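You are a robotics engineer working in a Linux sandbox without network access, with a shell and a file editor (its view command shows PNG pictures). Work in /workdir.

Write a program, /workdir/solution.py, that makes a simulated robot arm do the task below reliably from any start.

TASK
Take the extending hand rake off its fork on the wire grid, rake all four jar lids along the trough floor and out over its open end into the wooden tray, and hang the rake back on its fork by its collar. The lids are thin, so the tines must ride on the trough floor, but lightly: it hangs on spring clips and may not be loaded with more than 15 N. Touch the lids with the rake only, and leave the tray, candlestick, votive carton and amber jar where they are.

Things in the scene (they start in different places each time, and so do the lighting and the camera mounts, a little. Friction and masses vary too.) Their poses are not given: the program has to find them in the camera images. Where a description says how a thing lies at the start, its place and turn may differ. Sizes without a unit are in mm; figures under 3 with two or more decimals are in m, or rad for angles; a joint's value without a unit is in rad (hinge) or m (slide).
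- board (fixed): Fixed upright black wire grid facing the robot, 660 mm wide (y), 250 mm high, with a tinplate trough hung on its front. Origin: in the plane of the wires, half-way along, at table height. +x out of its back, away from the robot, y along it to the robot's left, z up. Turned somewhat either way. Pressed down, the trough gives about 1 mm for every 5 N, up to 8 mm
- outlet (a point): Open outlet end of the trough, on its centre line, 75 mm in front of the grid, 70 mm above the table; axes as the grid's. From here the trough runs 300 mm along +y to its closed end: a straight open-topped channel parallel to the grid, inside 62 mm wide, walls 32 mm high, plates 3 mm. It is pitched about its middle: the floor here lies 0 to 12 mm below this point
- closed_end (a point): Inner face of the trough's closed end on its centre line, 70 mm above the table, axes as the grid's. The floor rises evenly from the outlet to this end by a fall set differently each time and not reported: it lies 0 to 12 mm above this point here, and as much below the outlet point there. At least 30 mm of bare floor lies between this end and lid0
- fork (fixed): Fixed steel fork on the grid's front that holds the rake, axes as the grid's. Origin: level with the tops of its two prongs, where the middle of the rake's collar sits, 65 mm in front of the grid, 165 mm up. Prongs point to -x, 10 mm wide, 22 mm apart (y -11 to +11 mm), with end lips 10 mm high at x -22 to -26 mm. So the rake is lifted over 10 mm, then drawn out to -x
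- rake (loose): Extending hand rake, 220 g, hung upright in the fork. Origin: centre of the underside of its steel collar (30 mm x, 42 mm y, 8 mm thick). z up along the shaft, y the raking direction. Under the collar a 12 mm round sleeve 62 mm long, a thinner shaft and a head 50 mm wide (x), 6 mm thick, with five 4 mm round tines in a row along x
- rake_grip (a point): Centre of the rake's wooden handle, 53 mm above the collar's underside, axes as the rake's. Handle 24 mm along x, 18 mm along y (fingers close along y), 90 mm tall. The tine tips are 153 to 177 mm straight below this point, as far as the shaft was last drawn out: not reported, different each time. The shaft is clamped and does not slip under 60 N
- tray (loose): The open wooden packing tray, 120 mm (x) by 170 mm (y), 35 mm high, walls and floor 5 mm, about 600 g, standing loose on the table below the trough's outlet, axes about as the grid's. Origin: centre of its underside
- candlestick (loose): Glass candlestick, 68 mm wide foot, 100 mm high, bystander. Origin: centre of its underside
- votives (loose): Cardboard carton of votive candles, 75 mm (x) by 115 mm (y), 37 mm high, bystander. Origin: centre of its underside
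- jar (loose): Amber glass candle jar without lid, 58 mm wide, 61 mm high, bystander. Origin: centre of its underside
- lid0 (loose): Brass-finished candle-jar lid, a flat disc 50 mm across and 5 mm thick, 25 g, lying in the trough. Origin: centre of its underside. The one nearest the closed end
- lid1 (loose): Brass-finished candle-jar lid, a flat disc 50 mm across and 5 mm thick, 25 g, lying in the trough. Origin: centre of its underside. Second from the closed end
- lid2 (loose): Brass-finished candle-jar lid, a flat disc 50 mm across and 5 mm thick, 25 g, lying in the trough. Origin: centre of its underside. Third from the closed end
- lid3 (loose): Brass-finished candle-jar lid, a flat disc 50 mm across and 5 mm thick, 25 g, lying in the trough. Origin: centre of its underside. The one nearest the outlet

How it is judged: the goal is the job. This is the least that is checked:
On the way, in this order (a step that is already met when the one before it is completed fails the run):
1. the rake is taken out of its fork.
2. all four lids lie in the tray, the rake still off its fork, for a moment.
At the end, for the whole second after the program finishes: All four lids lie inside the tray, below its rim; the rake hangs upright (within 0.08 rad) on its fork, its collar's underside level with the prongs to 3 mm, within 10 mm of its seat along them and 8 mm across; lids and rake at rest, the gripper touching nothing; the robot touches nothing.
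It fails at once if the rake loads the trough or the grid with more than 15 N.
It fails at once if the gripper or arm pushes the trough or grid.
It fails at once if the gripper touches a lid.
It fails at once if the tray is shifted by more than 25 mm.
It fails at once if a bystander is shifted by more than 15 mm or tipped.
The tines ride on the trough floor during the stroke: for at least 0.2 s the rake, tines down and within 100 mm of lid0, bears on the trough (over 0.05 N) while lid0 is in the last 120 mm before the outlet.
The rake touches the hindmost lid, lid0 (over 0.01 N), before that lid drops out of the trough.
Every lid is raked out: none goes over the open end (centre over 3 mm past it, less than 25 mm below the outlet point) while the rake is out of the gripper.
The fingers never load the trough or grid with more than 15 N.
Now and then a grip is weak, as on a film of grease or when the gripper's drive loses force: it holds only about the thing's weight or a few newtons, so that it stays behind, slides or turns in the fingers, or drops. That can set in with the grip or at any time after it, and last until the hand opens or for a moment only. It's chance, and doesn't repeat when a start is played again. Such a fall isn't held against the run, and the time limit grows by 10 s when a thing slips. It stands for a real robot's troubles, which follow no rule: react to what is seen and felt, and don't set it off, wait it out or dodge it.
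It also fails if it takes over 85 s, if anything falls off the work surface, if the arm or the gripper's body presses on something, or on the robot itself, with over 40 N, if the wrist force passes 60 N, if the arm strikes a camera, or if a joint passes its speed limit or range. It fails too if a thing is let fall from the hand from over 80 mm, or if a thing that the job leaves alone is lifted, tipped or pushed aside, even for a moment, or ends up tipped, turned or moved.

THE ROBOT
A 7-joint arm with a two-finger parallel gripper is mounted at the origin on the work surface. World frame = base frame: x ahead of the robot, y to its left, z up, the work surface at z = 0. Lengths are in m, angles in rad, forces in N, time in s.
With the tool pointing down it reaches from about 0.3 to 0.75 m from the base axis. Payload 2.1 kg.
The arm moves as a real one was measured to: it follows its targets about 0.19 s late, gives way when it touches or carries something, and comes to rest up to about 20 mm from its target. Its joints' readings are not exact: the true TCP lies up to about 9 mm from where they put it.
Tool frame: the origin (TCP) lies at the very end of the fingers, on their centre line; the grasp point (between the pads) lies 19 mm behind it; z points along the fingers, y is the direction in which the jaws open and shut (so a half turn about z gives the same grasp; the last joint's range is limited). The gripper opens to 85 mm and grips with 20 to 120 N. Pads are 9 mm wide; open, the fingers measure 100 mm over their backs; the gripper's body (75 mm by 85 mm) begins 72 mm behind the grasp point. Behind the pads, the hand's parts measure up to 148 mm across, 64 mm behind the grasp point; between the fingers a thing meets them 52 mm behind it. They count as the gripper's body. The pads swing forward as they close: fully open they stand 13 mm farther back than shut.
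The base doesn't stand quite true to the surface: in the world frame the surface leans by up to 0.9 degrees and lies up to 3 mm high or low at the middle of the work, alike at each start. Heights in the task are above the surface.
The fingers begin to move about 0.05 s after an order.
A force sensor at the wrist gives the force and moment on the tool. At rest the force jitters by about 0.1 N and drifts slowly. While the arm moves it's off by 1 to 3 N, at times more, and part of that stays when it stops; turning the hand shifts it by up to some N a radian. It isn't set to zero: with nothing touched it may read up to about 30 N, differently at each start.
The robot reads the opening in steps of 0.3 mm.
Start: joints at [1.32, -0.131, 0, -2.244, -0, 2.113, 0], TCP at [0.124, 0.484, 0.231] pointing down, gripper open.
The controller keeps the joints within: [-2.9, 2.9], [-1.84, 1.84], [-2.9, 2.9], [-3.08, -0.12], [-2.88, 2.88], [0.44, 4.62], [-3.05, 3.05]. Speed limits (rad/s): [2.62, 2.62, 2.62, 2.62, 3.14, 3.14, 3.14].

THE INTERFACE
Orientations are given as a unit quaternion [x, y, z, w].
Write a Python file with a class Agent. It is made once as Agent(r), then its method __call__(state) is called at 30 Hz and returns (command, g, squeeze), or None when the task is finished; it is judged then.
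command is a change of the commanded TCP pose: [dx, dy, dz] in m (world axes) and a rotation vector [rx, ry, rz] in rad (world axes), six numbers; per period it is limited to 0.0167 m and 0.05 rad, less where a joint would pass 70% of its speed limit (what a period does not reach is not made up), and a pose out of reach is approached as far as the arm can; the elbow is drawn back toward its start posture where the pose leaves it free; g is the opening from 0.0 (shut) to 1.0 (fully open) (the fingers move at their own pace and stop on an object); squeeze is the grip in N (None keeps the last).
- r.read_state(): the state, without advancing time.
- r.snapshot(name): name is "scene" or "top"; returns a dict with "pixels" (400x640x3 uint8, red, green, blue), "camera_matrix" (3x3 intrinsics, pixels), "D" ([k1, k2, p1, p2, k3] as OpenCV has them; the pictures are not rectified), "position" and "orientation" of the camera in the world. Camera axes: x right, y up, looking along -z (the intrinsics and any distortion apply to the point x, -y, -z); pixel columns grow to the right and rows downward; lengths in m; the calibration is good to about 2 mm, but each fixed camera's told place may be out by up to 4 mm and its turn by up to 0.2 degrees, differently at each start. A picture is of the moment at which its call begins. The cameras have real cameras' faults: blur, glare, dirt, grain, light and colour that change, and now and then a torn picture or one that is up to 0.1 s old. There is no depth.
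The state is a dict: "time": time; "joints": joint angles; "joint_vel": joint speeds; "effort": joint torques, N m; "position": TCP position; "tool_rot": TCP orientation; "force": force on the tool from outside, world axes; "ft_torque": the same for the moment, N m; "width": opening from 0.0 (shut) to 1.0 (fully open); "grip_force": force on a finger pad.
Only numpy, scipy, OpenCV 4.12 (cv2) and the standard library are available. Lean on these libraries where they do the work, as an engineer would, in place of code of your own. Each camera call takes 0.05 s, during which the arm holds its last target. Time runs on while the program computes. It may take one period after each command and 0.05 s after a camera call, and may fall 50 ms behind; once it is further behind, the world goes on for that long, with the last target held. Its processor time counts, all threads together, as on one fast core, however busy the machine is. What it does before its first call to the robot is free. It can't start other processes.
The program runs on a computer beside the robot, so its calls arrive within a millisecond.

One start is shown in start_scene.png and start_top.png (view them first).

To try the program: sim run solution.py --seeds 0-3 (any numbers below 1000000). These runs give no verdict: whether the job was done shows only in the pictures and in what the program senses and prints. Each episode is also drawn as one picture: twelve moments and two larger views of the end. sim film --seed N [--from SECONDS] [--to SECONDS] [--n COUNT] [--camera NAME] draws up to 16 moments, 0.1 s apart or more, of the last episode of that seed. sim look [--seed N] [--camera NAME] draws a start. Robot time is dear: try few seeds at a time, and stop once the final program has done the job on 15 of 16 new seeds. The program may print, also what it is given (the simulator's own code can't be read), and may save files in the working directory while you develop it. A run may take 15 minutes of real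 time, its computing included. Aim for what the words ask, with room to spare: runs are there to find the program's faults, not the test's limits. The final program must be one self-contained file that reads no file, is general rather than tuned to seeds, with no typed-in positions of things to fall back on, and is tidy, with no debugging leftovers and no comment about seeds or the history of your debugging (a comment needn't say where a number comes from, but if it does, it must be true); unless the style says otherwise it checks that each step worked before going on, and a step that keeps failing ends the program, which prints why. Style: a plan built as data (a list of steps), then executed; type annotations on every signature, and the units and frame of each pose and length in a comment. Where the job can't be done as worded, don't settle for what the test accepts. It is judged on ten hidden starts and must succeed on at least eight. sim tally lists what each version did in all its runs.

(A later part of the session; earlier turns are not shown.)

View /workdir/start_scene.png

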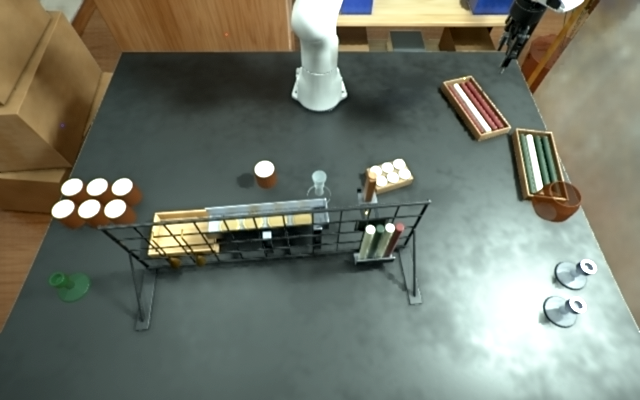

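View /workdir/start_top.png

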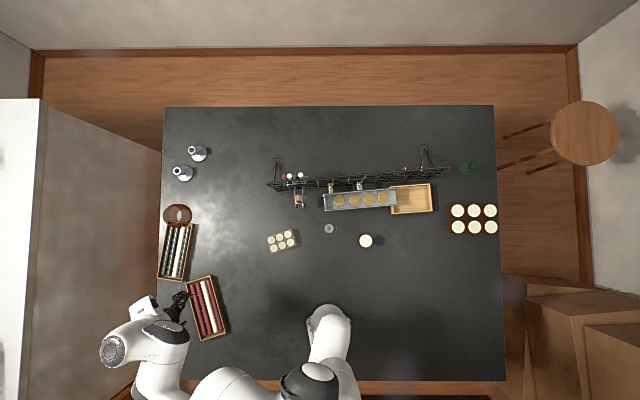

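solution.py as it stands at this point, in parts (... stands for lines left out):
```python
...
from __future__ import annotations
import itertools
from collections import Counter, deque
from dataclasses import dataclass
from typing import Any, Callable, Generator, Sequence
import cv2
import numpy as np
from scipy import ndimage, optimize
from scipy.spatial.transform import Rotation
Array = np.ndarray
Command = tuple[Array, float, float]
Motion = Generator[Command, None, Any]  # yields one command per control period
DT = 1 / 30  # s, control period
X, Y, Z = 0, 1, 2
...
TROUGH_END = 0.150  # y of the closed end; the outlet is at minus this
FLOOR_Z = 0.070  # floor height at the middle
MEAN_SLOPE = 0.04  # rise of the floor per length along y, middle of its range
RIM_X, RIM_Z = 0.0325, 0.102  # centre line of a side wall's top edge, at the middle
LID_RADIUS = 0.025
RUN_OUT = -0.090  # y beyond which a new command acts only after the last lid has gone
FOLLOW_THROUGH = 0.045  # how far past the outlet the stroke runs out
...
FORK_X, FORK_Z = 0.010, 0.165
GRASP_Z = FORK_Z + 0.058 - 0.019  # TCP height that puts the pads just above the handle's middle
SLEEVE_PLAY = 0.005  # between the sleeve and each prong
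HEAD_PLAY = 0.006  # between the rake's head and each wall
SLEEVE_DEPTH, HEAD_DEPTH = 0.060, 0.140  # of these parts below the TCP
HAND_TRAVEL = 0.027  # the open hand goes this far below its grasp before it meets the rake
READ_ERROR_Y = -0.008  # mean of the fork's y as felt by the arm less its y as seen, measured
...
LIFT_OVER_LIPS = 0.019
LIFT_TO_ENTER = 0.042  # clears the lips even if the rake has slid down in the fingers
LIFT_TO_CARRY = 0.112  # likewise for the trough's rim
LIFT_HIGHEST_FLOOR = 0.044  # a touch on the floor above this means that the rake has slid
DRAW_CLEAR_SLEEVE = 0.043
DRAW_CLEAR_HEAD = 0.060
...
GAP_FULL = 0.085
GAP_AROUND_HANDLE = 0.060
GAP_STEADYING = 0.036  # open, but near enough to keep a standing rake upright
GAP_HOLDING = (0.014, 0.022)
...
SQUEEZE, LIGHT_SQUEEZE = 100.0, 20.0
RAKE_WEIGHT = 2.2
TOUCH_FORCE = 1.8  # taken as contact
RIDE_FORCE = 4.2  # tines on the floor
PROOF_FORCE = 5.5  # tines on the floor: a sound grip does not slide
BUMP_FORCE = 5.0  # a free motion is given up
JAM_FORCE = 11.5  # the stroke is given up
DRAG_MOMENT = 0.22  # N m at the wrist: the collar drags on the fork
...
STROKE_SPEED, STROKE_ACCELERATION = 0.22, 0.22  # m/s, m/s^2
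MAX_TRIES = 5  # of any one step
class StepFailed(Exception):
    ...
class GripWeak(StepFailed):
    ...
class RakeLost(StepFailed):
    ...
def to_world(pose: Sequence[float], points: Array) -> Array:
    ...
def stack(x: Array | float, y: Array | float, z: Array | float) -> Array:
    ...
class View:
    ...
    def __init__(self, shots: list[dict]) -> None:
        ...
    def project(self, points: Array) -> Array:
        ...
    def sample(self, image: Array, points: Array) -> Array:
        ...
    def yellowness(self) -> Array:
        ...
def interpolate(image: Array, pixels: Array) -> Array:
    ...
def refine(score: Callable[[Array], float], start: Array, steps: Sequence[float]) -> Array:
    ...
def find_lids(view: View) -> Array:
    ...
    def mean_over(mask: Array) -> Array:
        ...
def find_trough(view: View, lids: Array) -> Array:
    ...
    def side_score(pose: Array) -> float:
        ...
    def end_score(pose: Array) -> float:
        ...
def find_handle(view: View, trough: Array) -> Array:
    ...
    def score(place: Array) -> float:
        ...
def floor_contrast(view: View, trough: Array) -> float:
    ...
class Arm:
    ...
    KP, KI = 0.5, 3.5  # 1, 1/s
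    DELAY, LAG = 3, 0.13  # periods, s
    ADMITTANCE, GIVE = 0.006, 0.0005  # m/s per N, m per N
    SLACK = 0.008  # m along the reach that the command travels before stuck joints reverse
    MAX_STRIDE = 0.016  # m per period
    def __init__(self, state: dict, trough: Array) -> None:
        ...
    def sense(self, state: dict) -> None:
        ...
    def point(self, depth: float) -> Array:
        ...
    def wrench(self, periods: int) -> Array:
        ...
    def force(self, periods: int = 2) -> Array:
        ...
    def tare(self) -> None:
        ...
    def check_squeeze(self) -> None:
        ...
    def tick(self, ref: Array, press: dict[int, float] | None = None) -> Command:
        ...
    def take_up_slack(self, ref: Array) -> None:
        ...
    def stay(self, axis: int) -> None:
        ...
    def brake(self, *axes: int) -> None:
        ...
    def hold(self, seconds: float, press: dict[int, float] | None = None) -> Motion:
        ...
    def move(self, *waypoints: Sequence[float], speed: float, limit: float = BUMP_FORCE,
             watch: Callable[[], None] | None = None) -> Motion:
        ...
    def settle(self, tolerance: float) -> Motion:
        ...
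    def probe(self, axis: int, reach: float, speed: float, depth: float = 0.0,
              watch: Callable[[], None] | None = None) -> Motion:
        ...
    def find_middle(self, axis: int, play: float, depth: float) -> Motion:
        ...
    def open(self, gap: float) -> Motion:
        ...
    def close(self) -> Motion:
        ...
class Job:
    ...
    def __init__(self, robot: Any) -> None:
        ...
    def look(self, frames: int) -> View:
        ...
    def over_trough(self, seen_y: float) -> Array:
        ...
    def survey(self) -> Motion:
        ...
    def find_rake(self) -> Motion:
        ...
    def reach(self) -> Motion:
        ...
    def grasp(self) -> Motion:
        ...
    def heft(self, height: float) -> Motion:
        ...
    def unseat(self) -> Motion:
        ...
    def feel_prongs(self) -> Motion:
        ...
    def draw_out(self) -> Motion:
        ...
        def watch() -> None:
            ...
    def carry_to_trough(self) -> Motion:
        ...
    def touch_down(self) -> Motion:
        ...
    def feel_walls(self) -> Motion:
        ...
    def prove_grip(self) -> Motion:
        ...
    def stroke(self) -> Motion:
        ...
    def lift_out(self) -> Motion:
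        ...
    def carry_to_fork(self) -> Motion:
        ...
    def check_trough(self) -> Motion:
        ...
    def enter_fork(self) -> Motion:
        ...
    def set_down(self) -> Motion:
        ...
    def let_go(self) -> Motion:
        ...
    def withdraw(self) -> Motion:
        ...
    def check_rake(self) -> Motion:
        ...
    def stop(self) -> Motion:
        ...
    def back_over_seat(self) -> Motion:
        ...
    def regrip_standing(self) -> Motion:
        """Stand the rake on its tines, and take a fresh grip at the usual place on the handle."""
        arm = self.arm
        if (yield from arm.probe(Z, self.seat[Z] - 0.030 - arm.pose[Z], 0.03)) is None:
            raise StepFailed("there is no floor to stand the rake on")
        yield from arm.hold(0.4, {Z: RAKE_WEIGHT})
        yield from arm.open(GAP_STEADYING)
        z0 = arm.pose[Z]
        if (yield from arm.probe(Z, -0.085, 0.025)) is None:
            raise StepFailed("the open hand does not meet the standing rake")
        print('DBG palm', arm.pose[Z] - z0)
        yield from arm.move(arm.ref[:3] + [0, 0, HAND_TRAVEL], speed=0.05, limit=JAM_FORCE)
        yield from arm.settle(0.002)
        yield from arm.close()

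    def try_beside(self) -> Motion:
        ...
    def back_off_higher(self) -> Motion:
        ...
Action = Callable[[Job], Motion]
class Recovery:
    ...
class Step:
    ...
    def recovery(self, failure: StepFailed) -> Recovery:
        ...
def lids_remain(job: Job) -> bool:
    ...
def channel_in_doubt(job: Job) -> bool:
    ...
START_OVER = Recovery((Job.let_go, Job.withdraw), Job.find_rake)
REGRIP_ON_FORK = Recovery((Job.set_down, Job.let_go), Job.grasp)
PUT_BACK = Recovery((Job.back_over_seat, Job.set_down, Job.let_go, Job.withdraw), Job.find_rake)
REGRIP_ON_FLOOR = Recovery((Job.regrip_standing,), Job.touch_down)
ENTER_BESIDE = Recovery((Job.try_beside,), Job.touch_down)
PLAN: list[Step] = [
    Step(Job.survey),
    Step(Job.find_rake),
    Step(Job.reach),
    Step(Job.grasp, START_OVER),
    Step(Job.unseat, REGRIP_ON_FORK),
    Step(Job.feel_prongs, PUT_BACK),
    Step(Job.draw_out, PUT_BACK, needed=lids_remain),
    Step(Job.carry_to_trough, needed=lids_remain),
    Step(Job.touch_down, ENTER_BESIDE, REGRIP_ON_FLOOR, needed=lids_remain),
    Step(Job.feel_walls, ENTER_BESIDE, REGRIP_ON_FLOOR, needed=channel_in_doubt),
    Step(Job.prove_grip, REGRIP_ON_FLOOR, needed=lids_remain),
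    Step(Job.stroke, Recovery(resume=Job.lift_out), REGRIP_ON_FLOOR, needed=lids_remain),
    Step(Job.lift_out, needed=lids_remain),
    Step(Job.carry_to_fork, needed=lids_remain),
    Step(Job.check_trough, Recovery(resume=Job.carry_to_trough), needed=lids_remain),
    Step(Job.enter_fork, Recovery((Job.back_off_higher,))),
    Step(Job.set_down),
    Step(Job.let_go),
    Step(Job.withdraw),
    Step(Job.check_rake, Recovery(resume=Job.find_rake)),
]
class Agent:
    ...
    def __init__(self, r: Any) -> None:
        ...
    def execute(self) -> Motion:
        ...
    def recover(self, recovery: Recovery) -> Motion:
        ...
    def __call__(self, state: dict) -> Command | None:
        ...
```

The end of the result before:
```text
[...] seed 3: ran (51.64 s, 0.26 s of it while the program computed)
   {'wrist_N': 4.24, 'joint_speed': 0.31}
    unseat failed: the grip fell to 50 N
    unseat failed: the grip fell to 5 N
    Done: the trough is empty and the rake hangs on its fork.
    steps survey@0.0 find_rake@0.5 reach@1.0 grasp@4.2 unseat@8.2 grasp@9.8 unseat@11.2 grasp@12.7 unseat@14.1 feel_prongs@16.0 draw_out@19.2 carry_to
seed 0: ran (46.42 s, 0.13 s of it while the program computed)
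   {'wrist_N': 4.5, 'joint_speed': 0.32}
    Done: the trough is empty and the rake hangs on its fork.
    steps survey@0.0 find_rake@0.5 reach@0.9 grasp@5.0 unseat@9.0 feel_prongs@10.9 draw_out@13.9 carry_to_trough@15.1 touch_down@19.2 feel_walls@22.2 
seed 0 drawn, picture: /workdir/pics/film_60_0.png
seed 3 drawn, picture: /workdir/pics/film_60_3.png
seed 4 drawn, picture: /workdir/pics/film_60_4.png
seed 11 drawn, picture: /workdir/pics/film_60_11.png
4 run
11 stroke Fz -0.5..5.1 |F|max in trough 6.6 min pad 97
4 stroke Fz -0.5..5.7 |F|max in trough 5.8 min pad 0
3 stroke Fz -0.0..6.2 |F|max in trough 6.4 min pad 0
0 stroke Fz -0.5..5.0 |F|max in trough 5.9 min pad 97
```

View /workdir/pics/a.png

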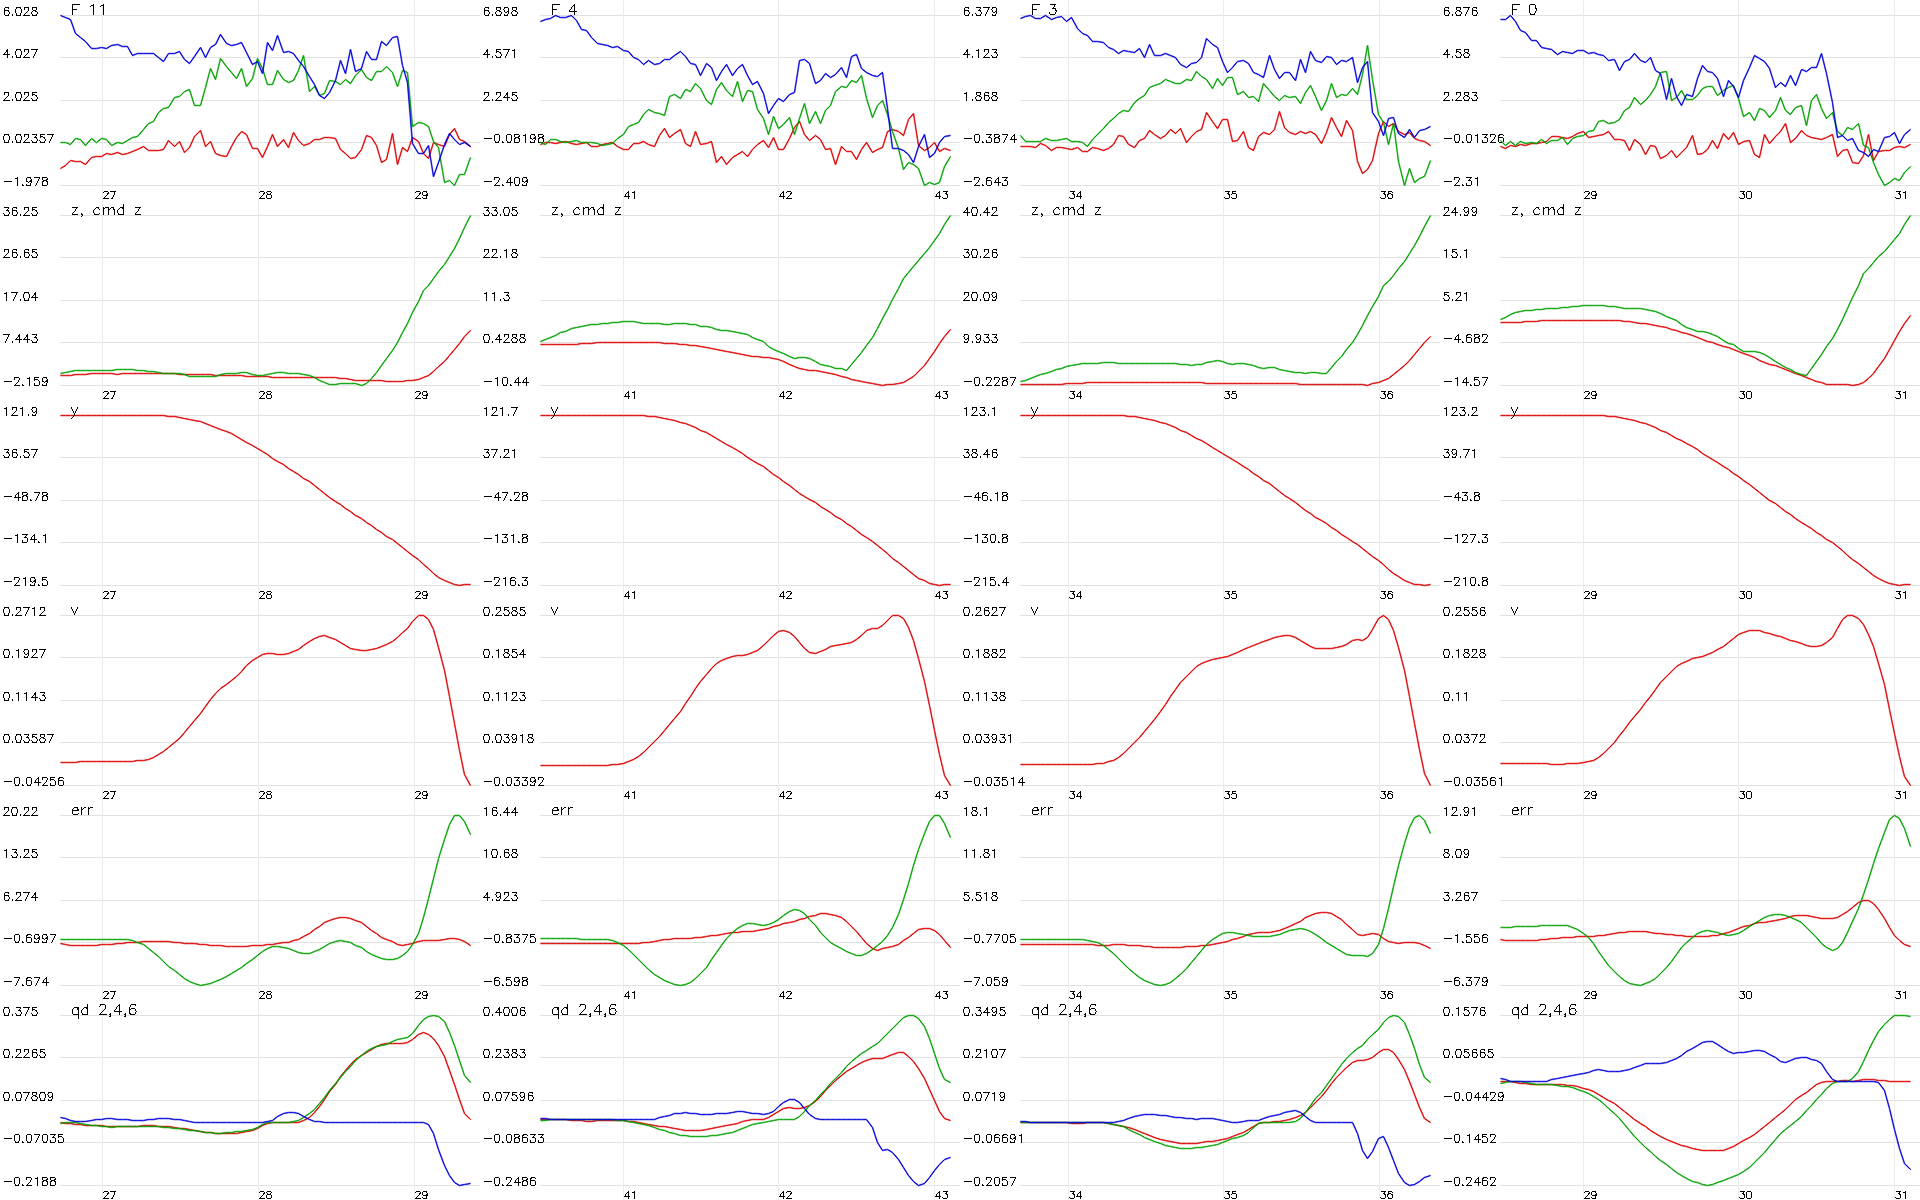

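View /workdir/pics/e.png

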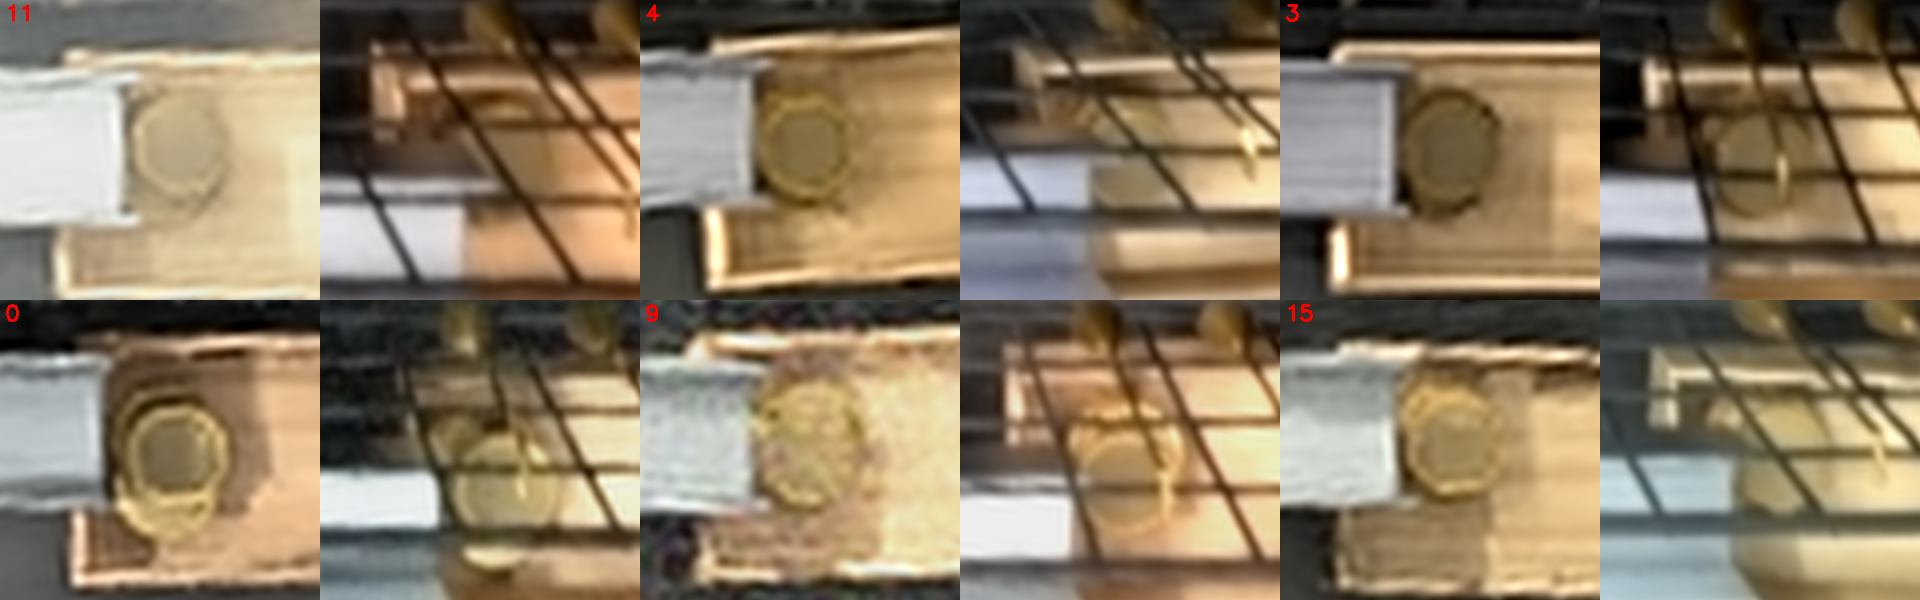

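```bash
cd /workdir; python3 - <<'E'
import re
s=open('solution.py').read()
s=re.sub(r"(?m)^ *print\('DBG.*\n","",s).replace("        z0 = arm.pose[Z]\n","")
open('solution.py','w').write(s)
E
sed -n '1,100p;215,800p' solution.py; awk 'length>110' solution.py
```

```text
"""Take the rake off its fork, rake four lids out of the trough, hang the rake back.

Units are m, rad, N and s throughout. Frames:
  world   the robot's base frame.
  trough  origin on the table under the middle of the trough, axes as the grid's:
          x toward the grid, y toward the closed end, z up.
Vision places the trough and the rake to some millimetres. The arm's own readings are no
better, so once the rake is held, its seat on the fork and the trough's floor are found by touch.
The steps, and what to do when one fails, are listed in PLAN.
"""
from __future__ import annotations

import itertools
from collections import Counter, deque
from dataclasses import dataclass
from typing import Any, Callable, Generator, Sequence

import cv2
import numpy as np
from scipy import ndimage, optimize
from scipy.spatial.transform import Rotation

Array = np.ndarray
Command = tuple[Array, float, float]
Motion = Generator[Command, None, Any]  # yields one command per control period

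DT = 1 / 30  # s, control period
X, Y, Z = 0, 1, 2

# Trough and lids: m, trough frame.
TROUGH_END = 0.150  # y of the closed end; the outlet is at minus this
FLOOR_Z = 0.070  # floor height at the middle
MEAN_SLOPE = 0.04  # rise of the floor per length along y, middle of its range
RIM_X, RIM_Z = 0.0325, 0.102  # centre line of a side wall's top edge, at the middle
LID_RADIUS = 0.025
RUN_OUT = -0.090  # y beyond which a new command acts only after the last lid has gone
FOLLOW_THROUGH = 0.045  # how far past the outlet the stroke runs out

# Fork and rake: m, trough frame.
FORK_X, FORK_Z = 0.010, 0.165
GRASP_Z = FORK_Z + 0.058 - 0.019  # TCP height that puts the pads just above the handle's middle
SLEEVE_PLAY = 0.005  # between the sleeve and each prong
HEAD_PLAY = 0.006  # between the rake's head and each wall
SLEEVE_DEPTH, HEAD_DEPTH = 0.060, 0.140  # of these parts below the TCP
HAND_TRAVEL = 0.027  # the open hand goes this far below its grasp before it meets the rake
READ_ERROR_Y = -0.008  # mean of the fork's y as felt by the arm less its y as seen, measured

# Offsets of the TCP from where it holds the seated rake: m, trough axes.
LIFT_OVER_LIPS = 0.019
LIFT_TO_ENTER = 0.042  # clears the lips even if the rake has slid down in the fingers
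LIFT_TO_CARRY = 0.112  # likewise for the trough's rim
LIFT_HIGHEST_FLOOR = 0.044  # a touch on the floor above this means that the rake has slid
DRAW_CLEAR_SLEEVE = 0.043
DRAW_CLEAR_HEAD = 0.060

# Gripper: m between the pads.
GAP_FULL = 0.085
GAP_AROUND_HANDLE = 0.060
GAP_STEADYING = 0.036  # open, but near enough to keep a standing rake upright
GAP_HOLDING = (0.014, 0.022)

# Forces: N.
SQUEEZE, LIGHT_SQUEEZE = 100.0, 20.0
RAKE_WEIGHT = 2.2
TOUCH_FORCE = 1.8  # taken as contact
RIDE_FORCE = 4.2  # tines on the floor
PROOF_FORCE = 5.5  # tines on the floor: a sound grip does not slide
BUMP_FORCE = 5.0  # a free motion is given up
JAM_FORCE = 11.5  # the stroke is given up
DRAG_MOMENT = 0.22  # N m at the wrist: the collar drags on the fork

# A lid that leaves the outlet at half this speed lands on its edge, and may stay standing.
STROKE_SPEED, STROKE_ACCELERATION = 0.22, 0.22  # m/s, m/s^2
MAX_TRIES = 5  # of any one step


class StepFailed(Exception):
    """A step did not do what it should; the message says why."""


class GripWeak(StepFailed):
    """The rake is between the fingers, but they do not hold it firmly."""


class RakeLost(StepFailed):
    """The rake has left the fingers."""


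# ---------------------------------------------------------------- vision

def to_world(pose: Sequence[float], points: Array) -> Array:
    """Trough-frame points (..., 3; m) in the world, for a trough pose (x m, y m, yaw rad; world)."""
    c, s = np.cos(pose[2]), np.sin(pose[2])
    return np.asarray(points) @ np.array([[c, s, 0], [-s, c, 0], [0, 0, 1]]) + [pose[0], pose[1], 0]


def stack(x: Array | float, y: Array | float, z: Array | float) -> Array:
    """Points (..., 3) from broadcast coordinates."""
    return np.stack(np.broadcast_arrays(x, y, z), -1)

    if score(place) < 0.5:
        raise StepFailed("the rake's handle is not seen on the fork")
    return place


def floor_contrast(view: View, trough: Array) -> float:
    """How far the yellowest spot on the trough's floor stands out: little, unless it is a lid."""
    along = np.arange(-TROUGH_END + 0.016, TROUGH_END - 0.012, 0.002)
    points = stack(np.linspace(-0.010, 0.010, 6)[:, None], along, FLOOR_Z + MEAN_SLOPE * along)
    profile = view.sample(view.yellowness(), to_world(trough, points)).mean(axis=0)
    profile = ndimage.uniform_filter1d(profile, 7)
    return np.max(profile - ndimage.minimum_filter1d(profile, 41))


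# ---------------------------------------------------------------- arm

class Arm:
    """Servoes the TCP in the trough frame, fingers down, and feels through the wrist sensor.

    A pose is six numbers in the trough frame: the TCP (m) and the rotation vector (rad) from
    pointing down. The arm lags and its joints stick, so a slow PI loop works on the difference
    between the measured pose and the reference as a lagging arm would follow it.
    """

    KP, KI = 0.5, 3.5  # 1, 1/s
    DELAY, LAG = 3, 0.13  # periods, s
    ADMITTANCE, GIVE = 0.006, 0.0005  # m/s per N, m per N
    SLACK = 0.008  # m along the reach that the command travels before stuck joints reverse
    MAX_STRIDE = 0.016  # m per period

    def __init__(self, state: dict, trough: Array) -> None:
        self.turn = Rotation.from_euler("z", trough[2])  # trough axes to world axes
        self.origin = np.array([trough[0], trough[1], 0.0])  # m, world
        self.wrenches: deque[Array] = deque(maxlen=8)  # N and N m, trough axes, not tared
        self.zero = np.zeros(6)  # N and N m, trough axes
        self.wanted_gap = GAP_FULL  # m
        self.squeeze = SQUEEZE  # N
        self.holding = False
        self.least_pad_force = SQUEEZE  # N, since the fingers closed
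        self.sense(state)
        self.ref = self.pose.copy()
        self.expected = self.pose.copy()
        self.history = deque([self.pose.copy() for _ in range(self.DELAY)], maxlen=self.DELAY)
        self.error = np.zeros(6)  # expected less measured pose
        self.slack_taken = 0.0  # m
        self.owed = np.zeros(6)  # change of the commanded pose that is still to be sent

    def sense(self, state: dict) -> None:
        """Take in the robot's state."""
        back = self.turn.inv()
        tilt = back * Rotation.from_quat(state["tool_rot"]) * Rotation.from_euler("x", np.pi)
        self.pose = np.r_[back.apply(state["position"] - self.origin), tilt.as_rotvec()]
        self.wrenches.append(back.apply([state["force"], state["ft_torque"]]).ravel())
        self.gap = state["width"] * GAP_FULL  # m
        self.least_pad_force = min(self.least_pad_force, state["grip_force"])

    def point(self, depth: float) -> Array:
        """The point (m, trough frame) that lies depth (m) beyond the TCP along the fingers."""
        return self.pose[:3] + Rotation.from_rotvec(self.pose[3:]).apply([0, 0, -depth])

    def wrench(self, periods: int) -> Array:
        """Tared force (N) and moment (N m) on the tool, trough axes, over the last periods."""
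        return np.mean(list(self.wrenches)[-periods:], axis=0) - self.zero

    def force(self, periods: int = 2) -> Array:
        """Tared force (N, trough axes) on the tool over the last periods."""
        return self.wrench(periods)[:3]

    def tare(self) -> None:
        """Take the present force and moment as zero."""
        self.zero = np.mean(self.wrenches, axis=0)

    def check_squeeze(self) -> None:
        """Raise if the fingers have lost force since they closed, even for a moment."""
        if self.least_pad_force < 0.85 * SQUEEZE:
            raise GripWeak(f"the grip fell to {self.least_pad_force:.0f} N")

    def tick(self, ref: Array, press: dict[int, float] | None = None) -> Command:
        """One period toward the pose ref. The axes in press hold a force (N) instead."""
        if self.holding and self.gap < GAP_HOLDING[0] / 2:
            self.holding = False
            raise RakeLost("the rake has slipped out of the fingers")
        move = ref - self.ref
        self.expected += (self.history[0] - self.expected) * DT / self.LAG
        self.ref = ref.copy()
        self.history.append(ref.copy())
        error = self.expected - self.pose
        correction = self.KP * (error - self.error) + self.KI * DT * error
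        self.error = error
        for axis, wanted in (press or {}).items():
            change = (self.wrenches[-1][axis] - self.wrenches[-3][axis]) / 2
            correction[axis] = self.ADMITTANCE * DT * (self.force()[axis] - wanted) + self.GIVE * change
            self.stay(axis)
        self.owed += move + correction
        stride = self.owed / max(1.0, np.linalg.norm(self.owed[:3]) / self.MAX_STRIDE)
        self.owed -= stride
        return self.turn.apply(stride.reshape(2, 3)).ravel(), self.wanted_gap / GAP_FULL, self.squeeze

    def take_up_slack(self, ref: Array) -> None:
        """Push shoulder and elbow through their friction as a move to the pose ref turns outward."""
        outward = self.ref[:2] + self.turn.inv().apply(self.origin)[:2]
        outward /= np.linalg.norm(outward)
        wanted = self.SLACK * np.clip(outward @ (ref - self.ref)[:2] / DT / 0.02, 0, 1)
        if wanted > self.slack_taken:
            self.owed[:2] += outward * (wanted - self.slack_taken)
            self.slack_taken = wanted

    def stay(self, axis: int) -> None:
        """Make the present position the reference along one axis."""
        for pose in (self.ref, self.expected, *self.history):
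            pose[axis] = self.pose[axis]
        self.error[axis] = 0.0

    def brake(self, *axes: int) -> None:
        """Take back the lead that the command has on the arm along some axes."""
        for axis in axes:
            self.owed[axis] -= self.ref[axis] - self.pose[axis]
            self.stay(axis)

    def hold(self, seconds: float, press: dict[int, float] | None = None) -> Motion:
        """Keep the reference for some time; the axes in press hold a force (N) instead."""
        for _ in range(round(seconds / DT)):
            yield self.tick(self.ref, press)

    def move(self, *waypoints: Sequence[float], speed: float, limit: float = BUMP_FORCE,
             watch: Callable[[], None] | None = None) -> Motion:
        """Run through TCP waypoints (m, trough frame) at speed (m/s).

        Raises if the force passes limit (N). watch is called every period and may raise too.
        """
        knots = np.array([self.ref] + [np.r_[p, 0, 0, 0] for p in waypoints])
        lengths = np.linalg.norm(np.diff(knots, axis=0) * [1, 1, 1, 0.25, 0.25, 0.25], axis=1)
        times = np.r_[0, np.cumsum(lengths / speed + 1e-6)]
        ramp = 3 + round(speed * 20)  # periods, half the time taken to reach speed
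        ticks = np.arange(-ramp, times[-1] / DT + ramp + 1) * DT
        path = np.column_stack([np.interp(ticks, times, column) for column in knots.T])
        for ref in ndimage.uniform_filter1d(path, 2 * ramp + 1, axis=0, mode="nearest"):
            yield self.tick(ref)
            if watch:
                watch()
            if np.linalg.norm(self.force(3)) > limit:
                raise StepFailed(f"something is in the way (force {self.force(3).round(1)} N)")

    def settle(self, tolerance: float) -> Motion:
        """Wait, for a second and a half at most, until the TCP stays within tolerance (m)."""
        calm = 0
        for _ in range(round(1.5 / DT)):
            yield self.tick(self.ref)
            off = np.abs(self.ref - self.pose) * [1, 1, 1, 0.2, 0.2, 0.1]
            calm = calm + 1 if off.max() < tolerance else 0
            if calm >= 4:
                return

    def probe(self, axis: int, reach: float, speed: float, depth: float = 0.0,
              watch: Callable[[], None] | None = None) -> Motion:
        """Feel along a trough axis for up to reach (m, signed) at speed (m/s).

        Returns the coordinate (m, trough frame) at contact of the point depth (m) beyond the
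        TCP, or None if nothing is touched. watch is called every period and may raise.
        """
        sign, start = np.sign(reach), self.pose[axis]
        while (self.pose[axis] - start) * sign < abs(reach) and abs(self.error[axis]) < 0.015:
            yield self.tick(self.ref + np.eye(6)[axis] * sign * speed * DT)
            if watch:
                watch()
            if -sign * self.force()[axis] > TOUCH_FORCE:
                self.brake(axis)
                return self.point(depth)[axis]
        self.brake(axis)
        return None

    def find_middle(self, axis: int, play: float, depth: float) -> Motion:
        """Touch both sides of a slot that leaves play (m) to either side of the held part.

        Returns the slot's middle (m, trough frame) along axis, or None if no such slot is felt.
        depth (m) is how far the part lies beyond the TCP.
        """
        sides = []
        for reach in (2 * play + 0.006, -2 * play - 0.010):
            sides.append((yield from self.probe(axis, reach, 0.014, depth, self.check_squeeze)))
            if sides[-1] is None:
                return None
        excess = sides[0] - sides[1] - 2 * play  # the fingers flex, so a slot feels a little wide
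        return np.mean(sides) if -0.001 < excess < 0.007 else None

    def open(self, gap: float) -> Motion:
        """Open the fingers to gap (m) and tare the empty hand."""
        self.holding, self.wanted_gap = False, gap
        yield from self.hold(0.6)
        self.tare()

    def close(self) -> Motion:
        """Close on the handle, giving way sideways; squeeze only if it is between the pads.

        From then on a rake that hangs free in the fingers reads 0 N.
        """
        self.tare()
        self.wanted_gap, self.squeeze = GAP_HOLDING[0] - 0.002, LIGHT_SQUEEZE
        yield from self.hold(0.6, {Y: 0.0})
        if not GAP_HOLDING[0] < self.gap < GAP_HOLDING[1]:
            raise RakeLost(f"the fingers closed to {self.gap * 1000:.0f} mm, not on the handle")
        self.wanted_gap, self.squeeze = 0.0, SQUEEZE
        yield from self.hold(0.3, {Y: 0.0})
        self.holding, self.least_pad_force = True, SQUEEZE
        self.zero[Z] -= RAKE_WEIGHT


# ---------------------------------------------------------------- job

class Job:
    """What is known of the scene, and the actions of which the plan is made."""

    def __init__(self, robot: Any) -> None:
        self.robot = robot
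        self.arm: Arm | None = None
        # As seen by the camera.
        self.trough = np.zeros(3)  # x m, y m, yaw rad; world
        self.handle = np.zeros(2)  # m, trough frame: the hanging rake
        self.home: Array | None = None  # m, trough frame: the rake as it hung at the start
        self.entry_y = 0.0  # m, trough frame: bare floor behind the hindmost lid
        self.lid_contrast = 0.0  # yellowness of a lid over that of the floor
< truncated lines 322-339 >
... Finding things.

    def survey(self) -> Motion:
        """Find the lids and the trough."""
        view = self.look(7)
        lids = find_lids(view)
        self.trough = find_trough(view, lids)
        hindmost = (lids[0] - self.trough[:2]) @ [-np.sin(self.trough[2]), np.cos(self.trough[2])]
        self.entry_y = (hindmost + LID_RADIUS + TROUGH_END) / 2
        self.lid_contrast = floor_contrast(view, self.trough)
        self.arm = Arm(self.robot.read_state(), self.trough)
        yield from self.arm.hold(DT)

    def find_rake(self) -> Motion:
        """Find the rake on its fork."""
        self.handle = find_handle(self.look(7), self.trough)
        if self.home is None:
            self.home = self.handle
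        self.grasp_at = np.r_[self.handle + [0, READ_ERROR_Y], GRASP_Z]
        yield from self.arm.hold(DT)

    # Taking the rake.

    def reach(self) -> Motion:
        """Bring the open hand over the handle."""
        arm = self.arm
        arm.wanted_gap = GAP_AROUND_HANDLE
        above = self.grasp_at + [0, 0, 0.10]
        risen = np.r_[0.8 * arm.ref[:2] + 0.2 * above[:2], above[Z]]
        yield from arm.move(risen, above, speed=0.30, limit=np.inf)  # turning upsets the sensor
        yield from arm.settle(0.004)
        if np.linalg.norm(arm.pose[:3] - above) > 0.012:
            raise StepFailed("the arm does not get over the rake")
        arm.tare()

    def grasp(self) -> Motion:
        """Put the fingers around the handle and close them."""
        arm = self.arm
        if arm.ref[Z] > GRASP_Z + 0.030:
            yield from arm.move(self.grasp_at + [0, 0, 0.015], speed=0.09)
        yield from arm.move(self.grasp_at, speed=0.04)
        yield from arm.settle(0.0012)
        self.seat = arm.pose[:3] + [self.home[X] - self.handle[X], 0, 0]
        yield from arm.close()

    def heft(self, height: float) -> Motion:
        """Lift the rake until the TCP is at height (m, trough frame) and check that it came along.

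        The hand comes to that height from above, so that sliding friction cannot pass for weight.
        """
        arm = self.arm
        for z in (height + 0.007, height):
            yield from arm.move((*arm.ref[:2], z), speed=0.04, limit=JAM_FORCE, watch=arm.check_squeeze)
        yield from arm.hold(0.45)
        arm.check_squeeze()
        if arm.force(6)[Z] > 0.6 * RAKE_WEIGHT:
            raise GripWeak("the rake's weight is not felt")

    def unseat(self) -> Motion:
        """Lift the collar off the prongs."""
        yield from self.heft(self.seat[Z] + LIFT_OVER_LIPS)

    def feel_prongs(self) -> Motion:
        """Find the middle of the fork by touching both prongs with the sleeve."""
        arm = self.arm
        middle = yield from arm.find_middle(Y, SLEEVE_PLAY, SLEEVE_DEPTH)
        if middle is None:
            raise StepFailed("the sleeve does not feel both prongs")
        self.seat[Y] = middle
        yield from arm.move(self.seat + [0, 0, LIFT_OVER_LIPS], speed=0.03, watch=arm.check_squeeze)
        yield from arm.hold(0.4)

    def draw_out(self) -> Motion:
        """Draw the rake out over the lips."""
        arm = self.arm
        free = arm.wrench(4)[3 + Y]

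        def watch() -> None:
            arm.check_squeeze()
            if abs(arm.wrench(4)[3 + Y] - free) > DRAG_MOMENT:
                raise GripWeak("the rake drags on the fork")

        yield from arm.move(self.seat + [-DRAW_CLEAR_SLEEVE, 0, LIFT_OVER_LIPS], speed=0.05, watch=watch)

    # Raking.

    def carry_to_trough(self) -> Motion:
        """Carry the rake over the bare floor behind the lids."""
        entry = self.over_trough(self.entry_y)
        self.in_channel = False
        yield from self.arm.move(self.seat + [-DRAW_CLEAR_HEAD, 0, 0.05],
                                 self.seat + [-DRAW_CLEAR_HEAD - 0.005, 0, LIFT_TO_CARRY],
                                 entry + [-0.045, 0.03, 0], entry, speed=0.12)
        yield from self.arm.settle(0.002)
        self.arm.tare()

    def touch_down(self) -> Motion:
        """Lower the rake until the tines touch."""
        touch = yield from self.arm.probe(Z, self.seat[Z] - 0.020 - self.arm.pose[Z], 0.03)
        if touch is None:
            raise StepFailed("the tines do not meet the floor")
        self.floor_lift = touch - self.seat[Z]
        yield from self.arm.hold(0.2, {Z: RAKE_WEIGHT})
        self.arm.check_squeeze()

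    def feel_walls(self) -> Motion:
        """Check that the head is between the walls, not on one, and set it down in their middle."""
        arm = self.arm
        yield from self.heft(self.seat[Z] + self.floor_lift + 0.008)
        middle = yield from arm.find_middle(X, HEAD_PLAY, HEAD_DEPTH)
        if middle is None:
            raise StepFailed("the head is not between the walls")
        self.in_channel = True
        yield from arm.move((middle, *arm.ref[1:3]), speed=0.03)
        yield from arm.hold(0.3)
        yield from self.touch_down()
        if self.floor_lift > LIFT_HIGHEST_FLOOR:
            raise GripWeak("the rake has slid down in the fingers")

    def prove_grip(self) -> Motion:
        """Press the tines on the floor, and check that the handle does not slide."""
        arm = self.arm
        start = arm.pose[Z]
        for _ in range(round(1.5 / DT)):
            yield arm.tick(arm.ref, {Z: PROOF_FORCE + 1.5})
            if arm.force()[Z] > PROOF_FORCE or start - arm.pose[Z] > 0.005:
                break
        yield from arm.hold(0.4, {Z: RIDE_FORCE})
        arm.check_squeeze()
        if start - arm.pose[Z] > 0.004:
            raise GripWeak("the handle slides in the fingers")

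    def stroke(self) -> Motion:
        """Rake through the outlet, the tines pressed lightly on the floor and yielding to the walls."""
        arm = self.arm
        run_out, end = self.over_trough(RUN_OUT)[Y], self.over_trough(-TROUGH_END - FOLLOW_THROUGH)[Y]
        behind = arm.pose[:3] + 0.02 * np.array([0, 1, MEAN_SLOPE])  # m: first guess at the slope
        speed, arm.slack_taken = 0.0, 0.0  # m/s, m
        while (left := arm.ref[Y] - end) > 0.001:
            speed = min(speed + STROKE_ACCELERATION * DT, STROKE_SPEED, np.sqrt(1.6 * left), left / DT)
            force, riding = arm.force(3), arm.pose[Y] > run_out
            travel = behind - arm.pose[:3]
            slope = np.clip(travel[Z] / travel[Y], 0, 2 * MEAN_SLOPE)
            sideways = arm.ADMITTANCE * (force[X] - np.clip(force[X], -1.5, 1.5))  # m/s
            climb = -slope * speed if riding else 0.04  # m/s
            ref = arm.ref + np.array([sideways, -speed, climb, 0, 0, 0]) * DT
            arm.take_up_slack(ref)
            ease = 0.5 * max(force[Y] - 2.0, 0.0)  # N: press less on a floor that drags
            yield arm.tick(ref, {Z: RIDE_FORCE - ease} if riding else None)
            if riding:
                arm.check_squeeze()
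            if np.linalg.norm(arm.force()) > JAM_FORCE or arm.error[Y] < -0.025:
                raise StepFailed(f"the rake jams (force {arm.force().round(1)} N)")

    def lift_out(self) -> Motion:
        """Raise the rake above the trough's walls."""
        arm = self.arm
        yield from arm.move((*arm.ref[:2], self.seat[Z] + LIFT_TO_CARRY), speed=0.10, limit=JAM_FORCE)

    def carry_to_fork(self) -> Motion:
        """Carry the rake to the front of the fork."""
        arm = self.arm
        front = self.seat + [-DRAW_CLEAR_HEAD - 0.005, 0, LIFT_TO_CARRY]
        yield from arm.move(self.over_trough(self.entry_y - 0.03) + [-0.04, 0, 0], front, speed=0.2)
        yield from arm.move(self.seat + [-DRAW_CLEAR_HEAD, 0, LIFT_TO_ENTER], speed=0.10)
        yield from arm.settle(0.003)

    def check_trough(self) -> Motion:
        """Look whether a lid is left in the trough."""
        if floor_contrast(self.look(4), self.trough) > 0.4 * self.lid_contrast:
            raise StepFailed("a lid is still in the trough")
        self.trough_empty = True
        yield from self.arm.hold(DT)

    # Hanging the rake.

    def enter_fork(self) -> Motion:
        """Bring the sleeve between the prongs."""
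        arm = self.arm
        arm.tare()
        yield from arm.move((self.seat[X] + 0.001, self.seat[Y], arm.ref[Z]), speed=0.05)

    def set_down(self) -> Motion:
        """Lower the collar onto the prongs, so that they bear the rake's weight."""
        arm = self.arm
        touch = yield from arm.probe(Z, self.seat[Z] - HAND_TRAVEL - arm.pose[Z], 0.02)
        if touch is None:
            raise StepFailed("the collar does not meet the prongs")
        yield from arm.hold(0.5, {Z: RAKE_WEIGHT})

    def let_go(self) -> Motion:
        """Open the hand."""
        yield from self.arm.open(GAP_AROUND_HANDLE)
        if self.arm.gap < GAP_STEADYING:
            raise StepFailed("the fingers do not open")

    def withdraw(self) -> Motion:
        """Raise the open hand, and take it out of the camera's way."""
        arm = self.arm
        clear = GRASP_Z + 0.11
        yield from arm.move((*arm.ref[:2], max(clear, arm.ref[Z])), speed=0.10)
        yield from arm.move((*(self.home + [-0.08, 0.12]), clear), speed=0.2, limit=JAM_FORCE)
        yield from arm.hold(0.3)

    def check_rake(self) -> Motion:
        """Look whether the rake hangs on its seat."""
        off = find_handle(self.look(7), self.trough) - self.home
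        if np.abs(off).max() > 0.007:
            raise StepFailed(f"the rake hangs {(off * 1000).round()} mm from its seat")
        yield from self.arm.hold(DT)

    # Recoveries.

    def stop(self) -> Motion:
        """Stop the arm, and give way if it presses on something."""
        if self.arm is not None:
            self.arm.brake(X, Y, Z)
            pressing = np.abs(self.arm.force(3)) > 0.6 * BUMP_FORCE
            yield from self.arm.hold(0.4, {axis: 0.0 for axis in np.flatnonzero(pressing)})

    def back_over_seat(self) -> Motion:
        """Bring the hand back over the seat, at the height it has."""
        arm = self.arm
        yield from arm.move((self.seat[X] + 0.001, self.seat[Y], arm.ref[Z]), speed=0.04, limit=JAM_FORCE)

    def regrip_standing(self) -> Motion:
        """Stand the rake on its tines, and take a fresh grip at the usual place on the handle."""
        arm = self.arm
        if (yield from arm.probe(Z, self.seat[Z] - 0.030 - arm.pose[Z], 0.03)) is None:
            raise StepFailed("there is no floor to stand the rake on")
        yield from arm.hold(0.4, {Z: RAKE_WEIGHT})
        yield from arm.open(GAP_STEADYING)
        if (yield from arm.probe(Z, -0.085, 0.025)) is None:
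            raise StepFailed("the open hand does not meet the standing rake")
        yield from arm.move(arm.ref[:3] + [0, 0, HAND_TRAVEL], speed=0.05, limit=JAM_FORCE)
        yield from arm.settle(0.002)
        yield from arm.close()

    def try_beside(self) -> Motion:
        """Lift the rake, and hold it over the trough a little to one side of the last try."""
        self.entry_shift = next(self.entry_shifts)
        entry = self.over_trough(self.entry_y)
        yield from self.arm.move((*self.arm.ref[:2], entry[Z]), entry, speed=0.06)
        yield from self.arm.settle(0.002)

    def back_off_higher(self) -> Motion:
        """Return to the front of the fork, higher than before."""
        arm = self.arm
        front = self.seat[:2] - [DRAW_CLEAR_HEAD, 0]
        yield from arm.move((*front, arm.ref[Z]), (*front, arm.ref[Z] + 0.015), speed=0.06, limit=JAM_FORCE)
        yield from arm.settle(0.002)


# ---------------------------------------------------------------- plan

Action = Callable[[Job], Motion]


@dataclass(frozen=True)
class Recovery:
    """Actions to take after a failure, and the step to go on with (None: the one that failed)."""

    actions: tuple[Action, ...] = ()
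    resume: Action | None = None


@dataclass(frozen=True)
class Step:
    """An action, when it is needed, and what to do if it fails (if_weak: through a weak grip)."""

    action: Action
    if_failed: Recovery = Recovery()
    if_weak: Recovery | None = None
    needed: Callable[[Job], bool] = lambda job: True

    def recovery(self, failure: StepFailed) -> Recovery:
        """The recovery that suits a failure."""
        if isinstance(failure, RakeLost):
            return START_OVER
        return self.if_weak if self.if_weak and isinstance(failure, GripWeak) else self.if_failed


def lids_remain(job: Job) -> bool:
    """Whether there is still raking to do."""
    return not job.trough_empty


def channel_in_doubt(job: Job) -> bool:
    """Whether the tines may have come down on a wall."""
    return lids_remain(job) and not job.in_channel


START_OVER = Recovery((Job.let_go, Job.withdraw), Job.find_rake)
REGRIP_ON_FORK = Recovery((Job.set_down, Job.let_go), Job.grasp)
PUT_BACK = Recovery((Job.back_over_seat, Job.set_down, Job.let_go, Job.withdraw), Job.find_rake)
REGRIP_ON_FLOOR = Recovery((Job.regrip_standing,), Job.touch_down)
ENTER_BESIDE = Recovery((Job.try_beside,), Job.touch_down)

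PLAN: list[Step] = [
    Step(Job.survey),
    Step(Job.find_rake),
    Step(Job.reach),
    Step(Job.grasp, START_OVER),
    Step(Job.unseat, REGRIP_ON_FORK),
    Step(Job.feel_prongs, PUT_BACK),
    Step(Job.draw_out, PUT_BACK, needed=lids_remain),
    Step(Job.carry_to_trough, needed=lids_remain),
    Step(Job.touch_down, ENTER_BESIDE, REGRIP_ON_FLOOR, needed=lids_remain),
    Step(Job.feel_walls, ENTER_BESIDE, REGRIP_ON_FLOOR, needed=channel_in_doubt),
    Step(Job.prove_grip, REGRIP_ON_FLOOR, needed=lids_remain),
    Step(Job.stroke, Recovery(resume=Job.lift_out), REGRIP_ON_FLOOR, needed=lids_remain),
    Step(Job.lift_out, needed=lids_remain),
    Step(Job.carry_to_fork, needed=lids_remain),
    Step(Job.check_trough, Recovery(resume=Job.carry_to_trough), needed=lids_remain),
    Step(Job.enter_fork, Recovery((Job.back_off_higher,))),
    Step(Job.set_down),
    Step(Job.let_go),
    Step(Job.withdraw),
    Step(Job.check_rake, Recovery(resume=Job.find_rake)),
]


class Agent:
    """Executes PLAN, one command per call."""

    def __init__(self, r: Any) -> None:
        self.job = Job(r)
        self.step = PLAN[0]
        self.commands = self.execute()

    def execute(self) -> Motion:
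        """Run the steps in order, recovering from failures until one step keeps failing."""
        actions = [step.action for step in PLAN]
        failures: Counter[str] = Counter()
        index = 0
        while index < len(PLAN):
            self.step = PLAN[index]
            name = self.step.action.__name__
            try:
                if self.step.needed(self.job):
                    yield from self.step.action(self.job)
                index += 1
            except StepFailed as failure:
                failures[name] += 1
                print(f"{name} failed: {failure}")
                if failures[name] >= MAX_TRIES:
                    yield from self.job.stop()
                    print(f"Giving up: {name} failed {MAX_TRIES} times.")
```

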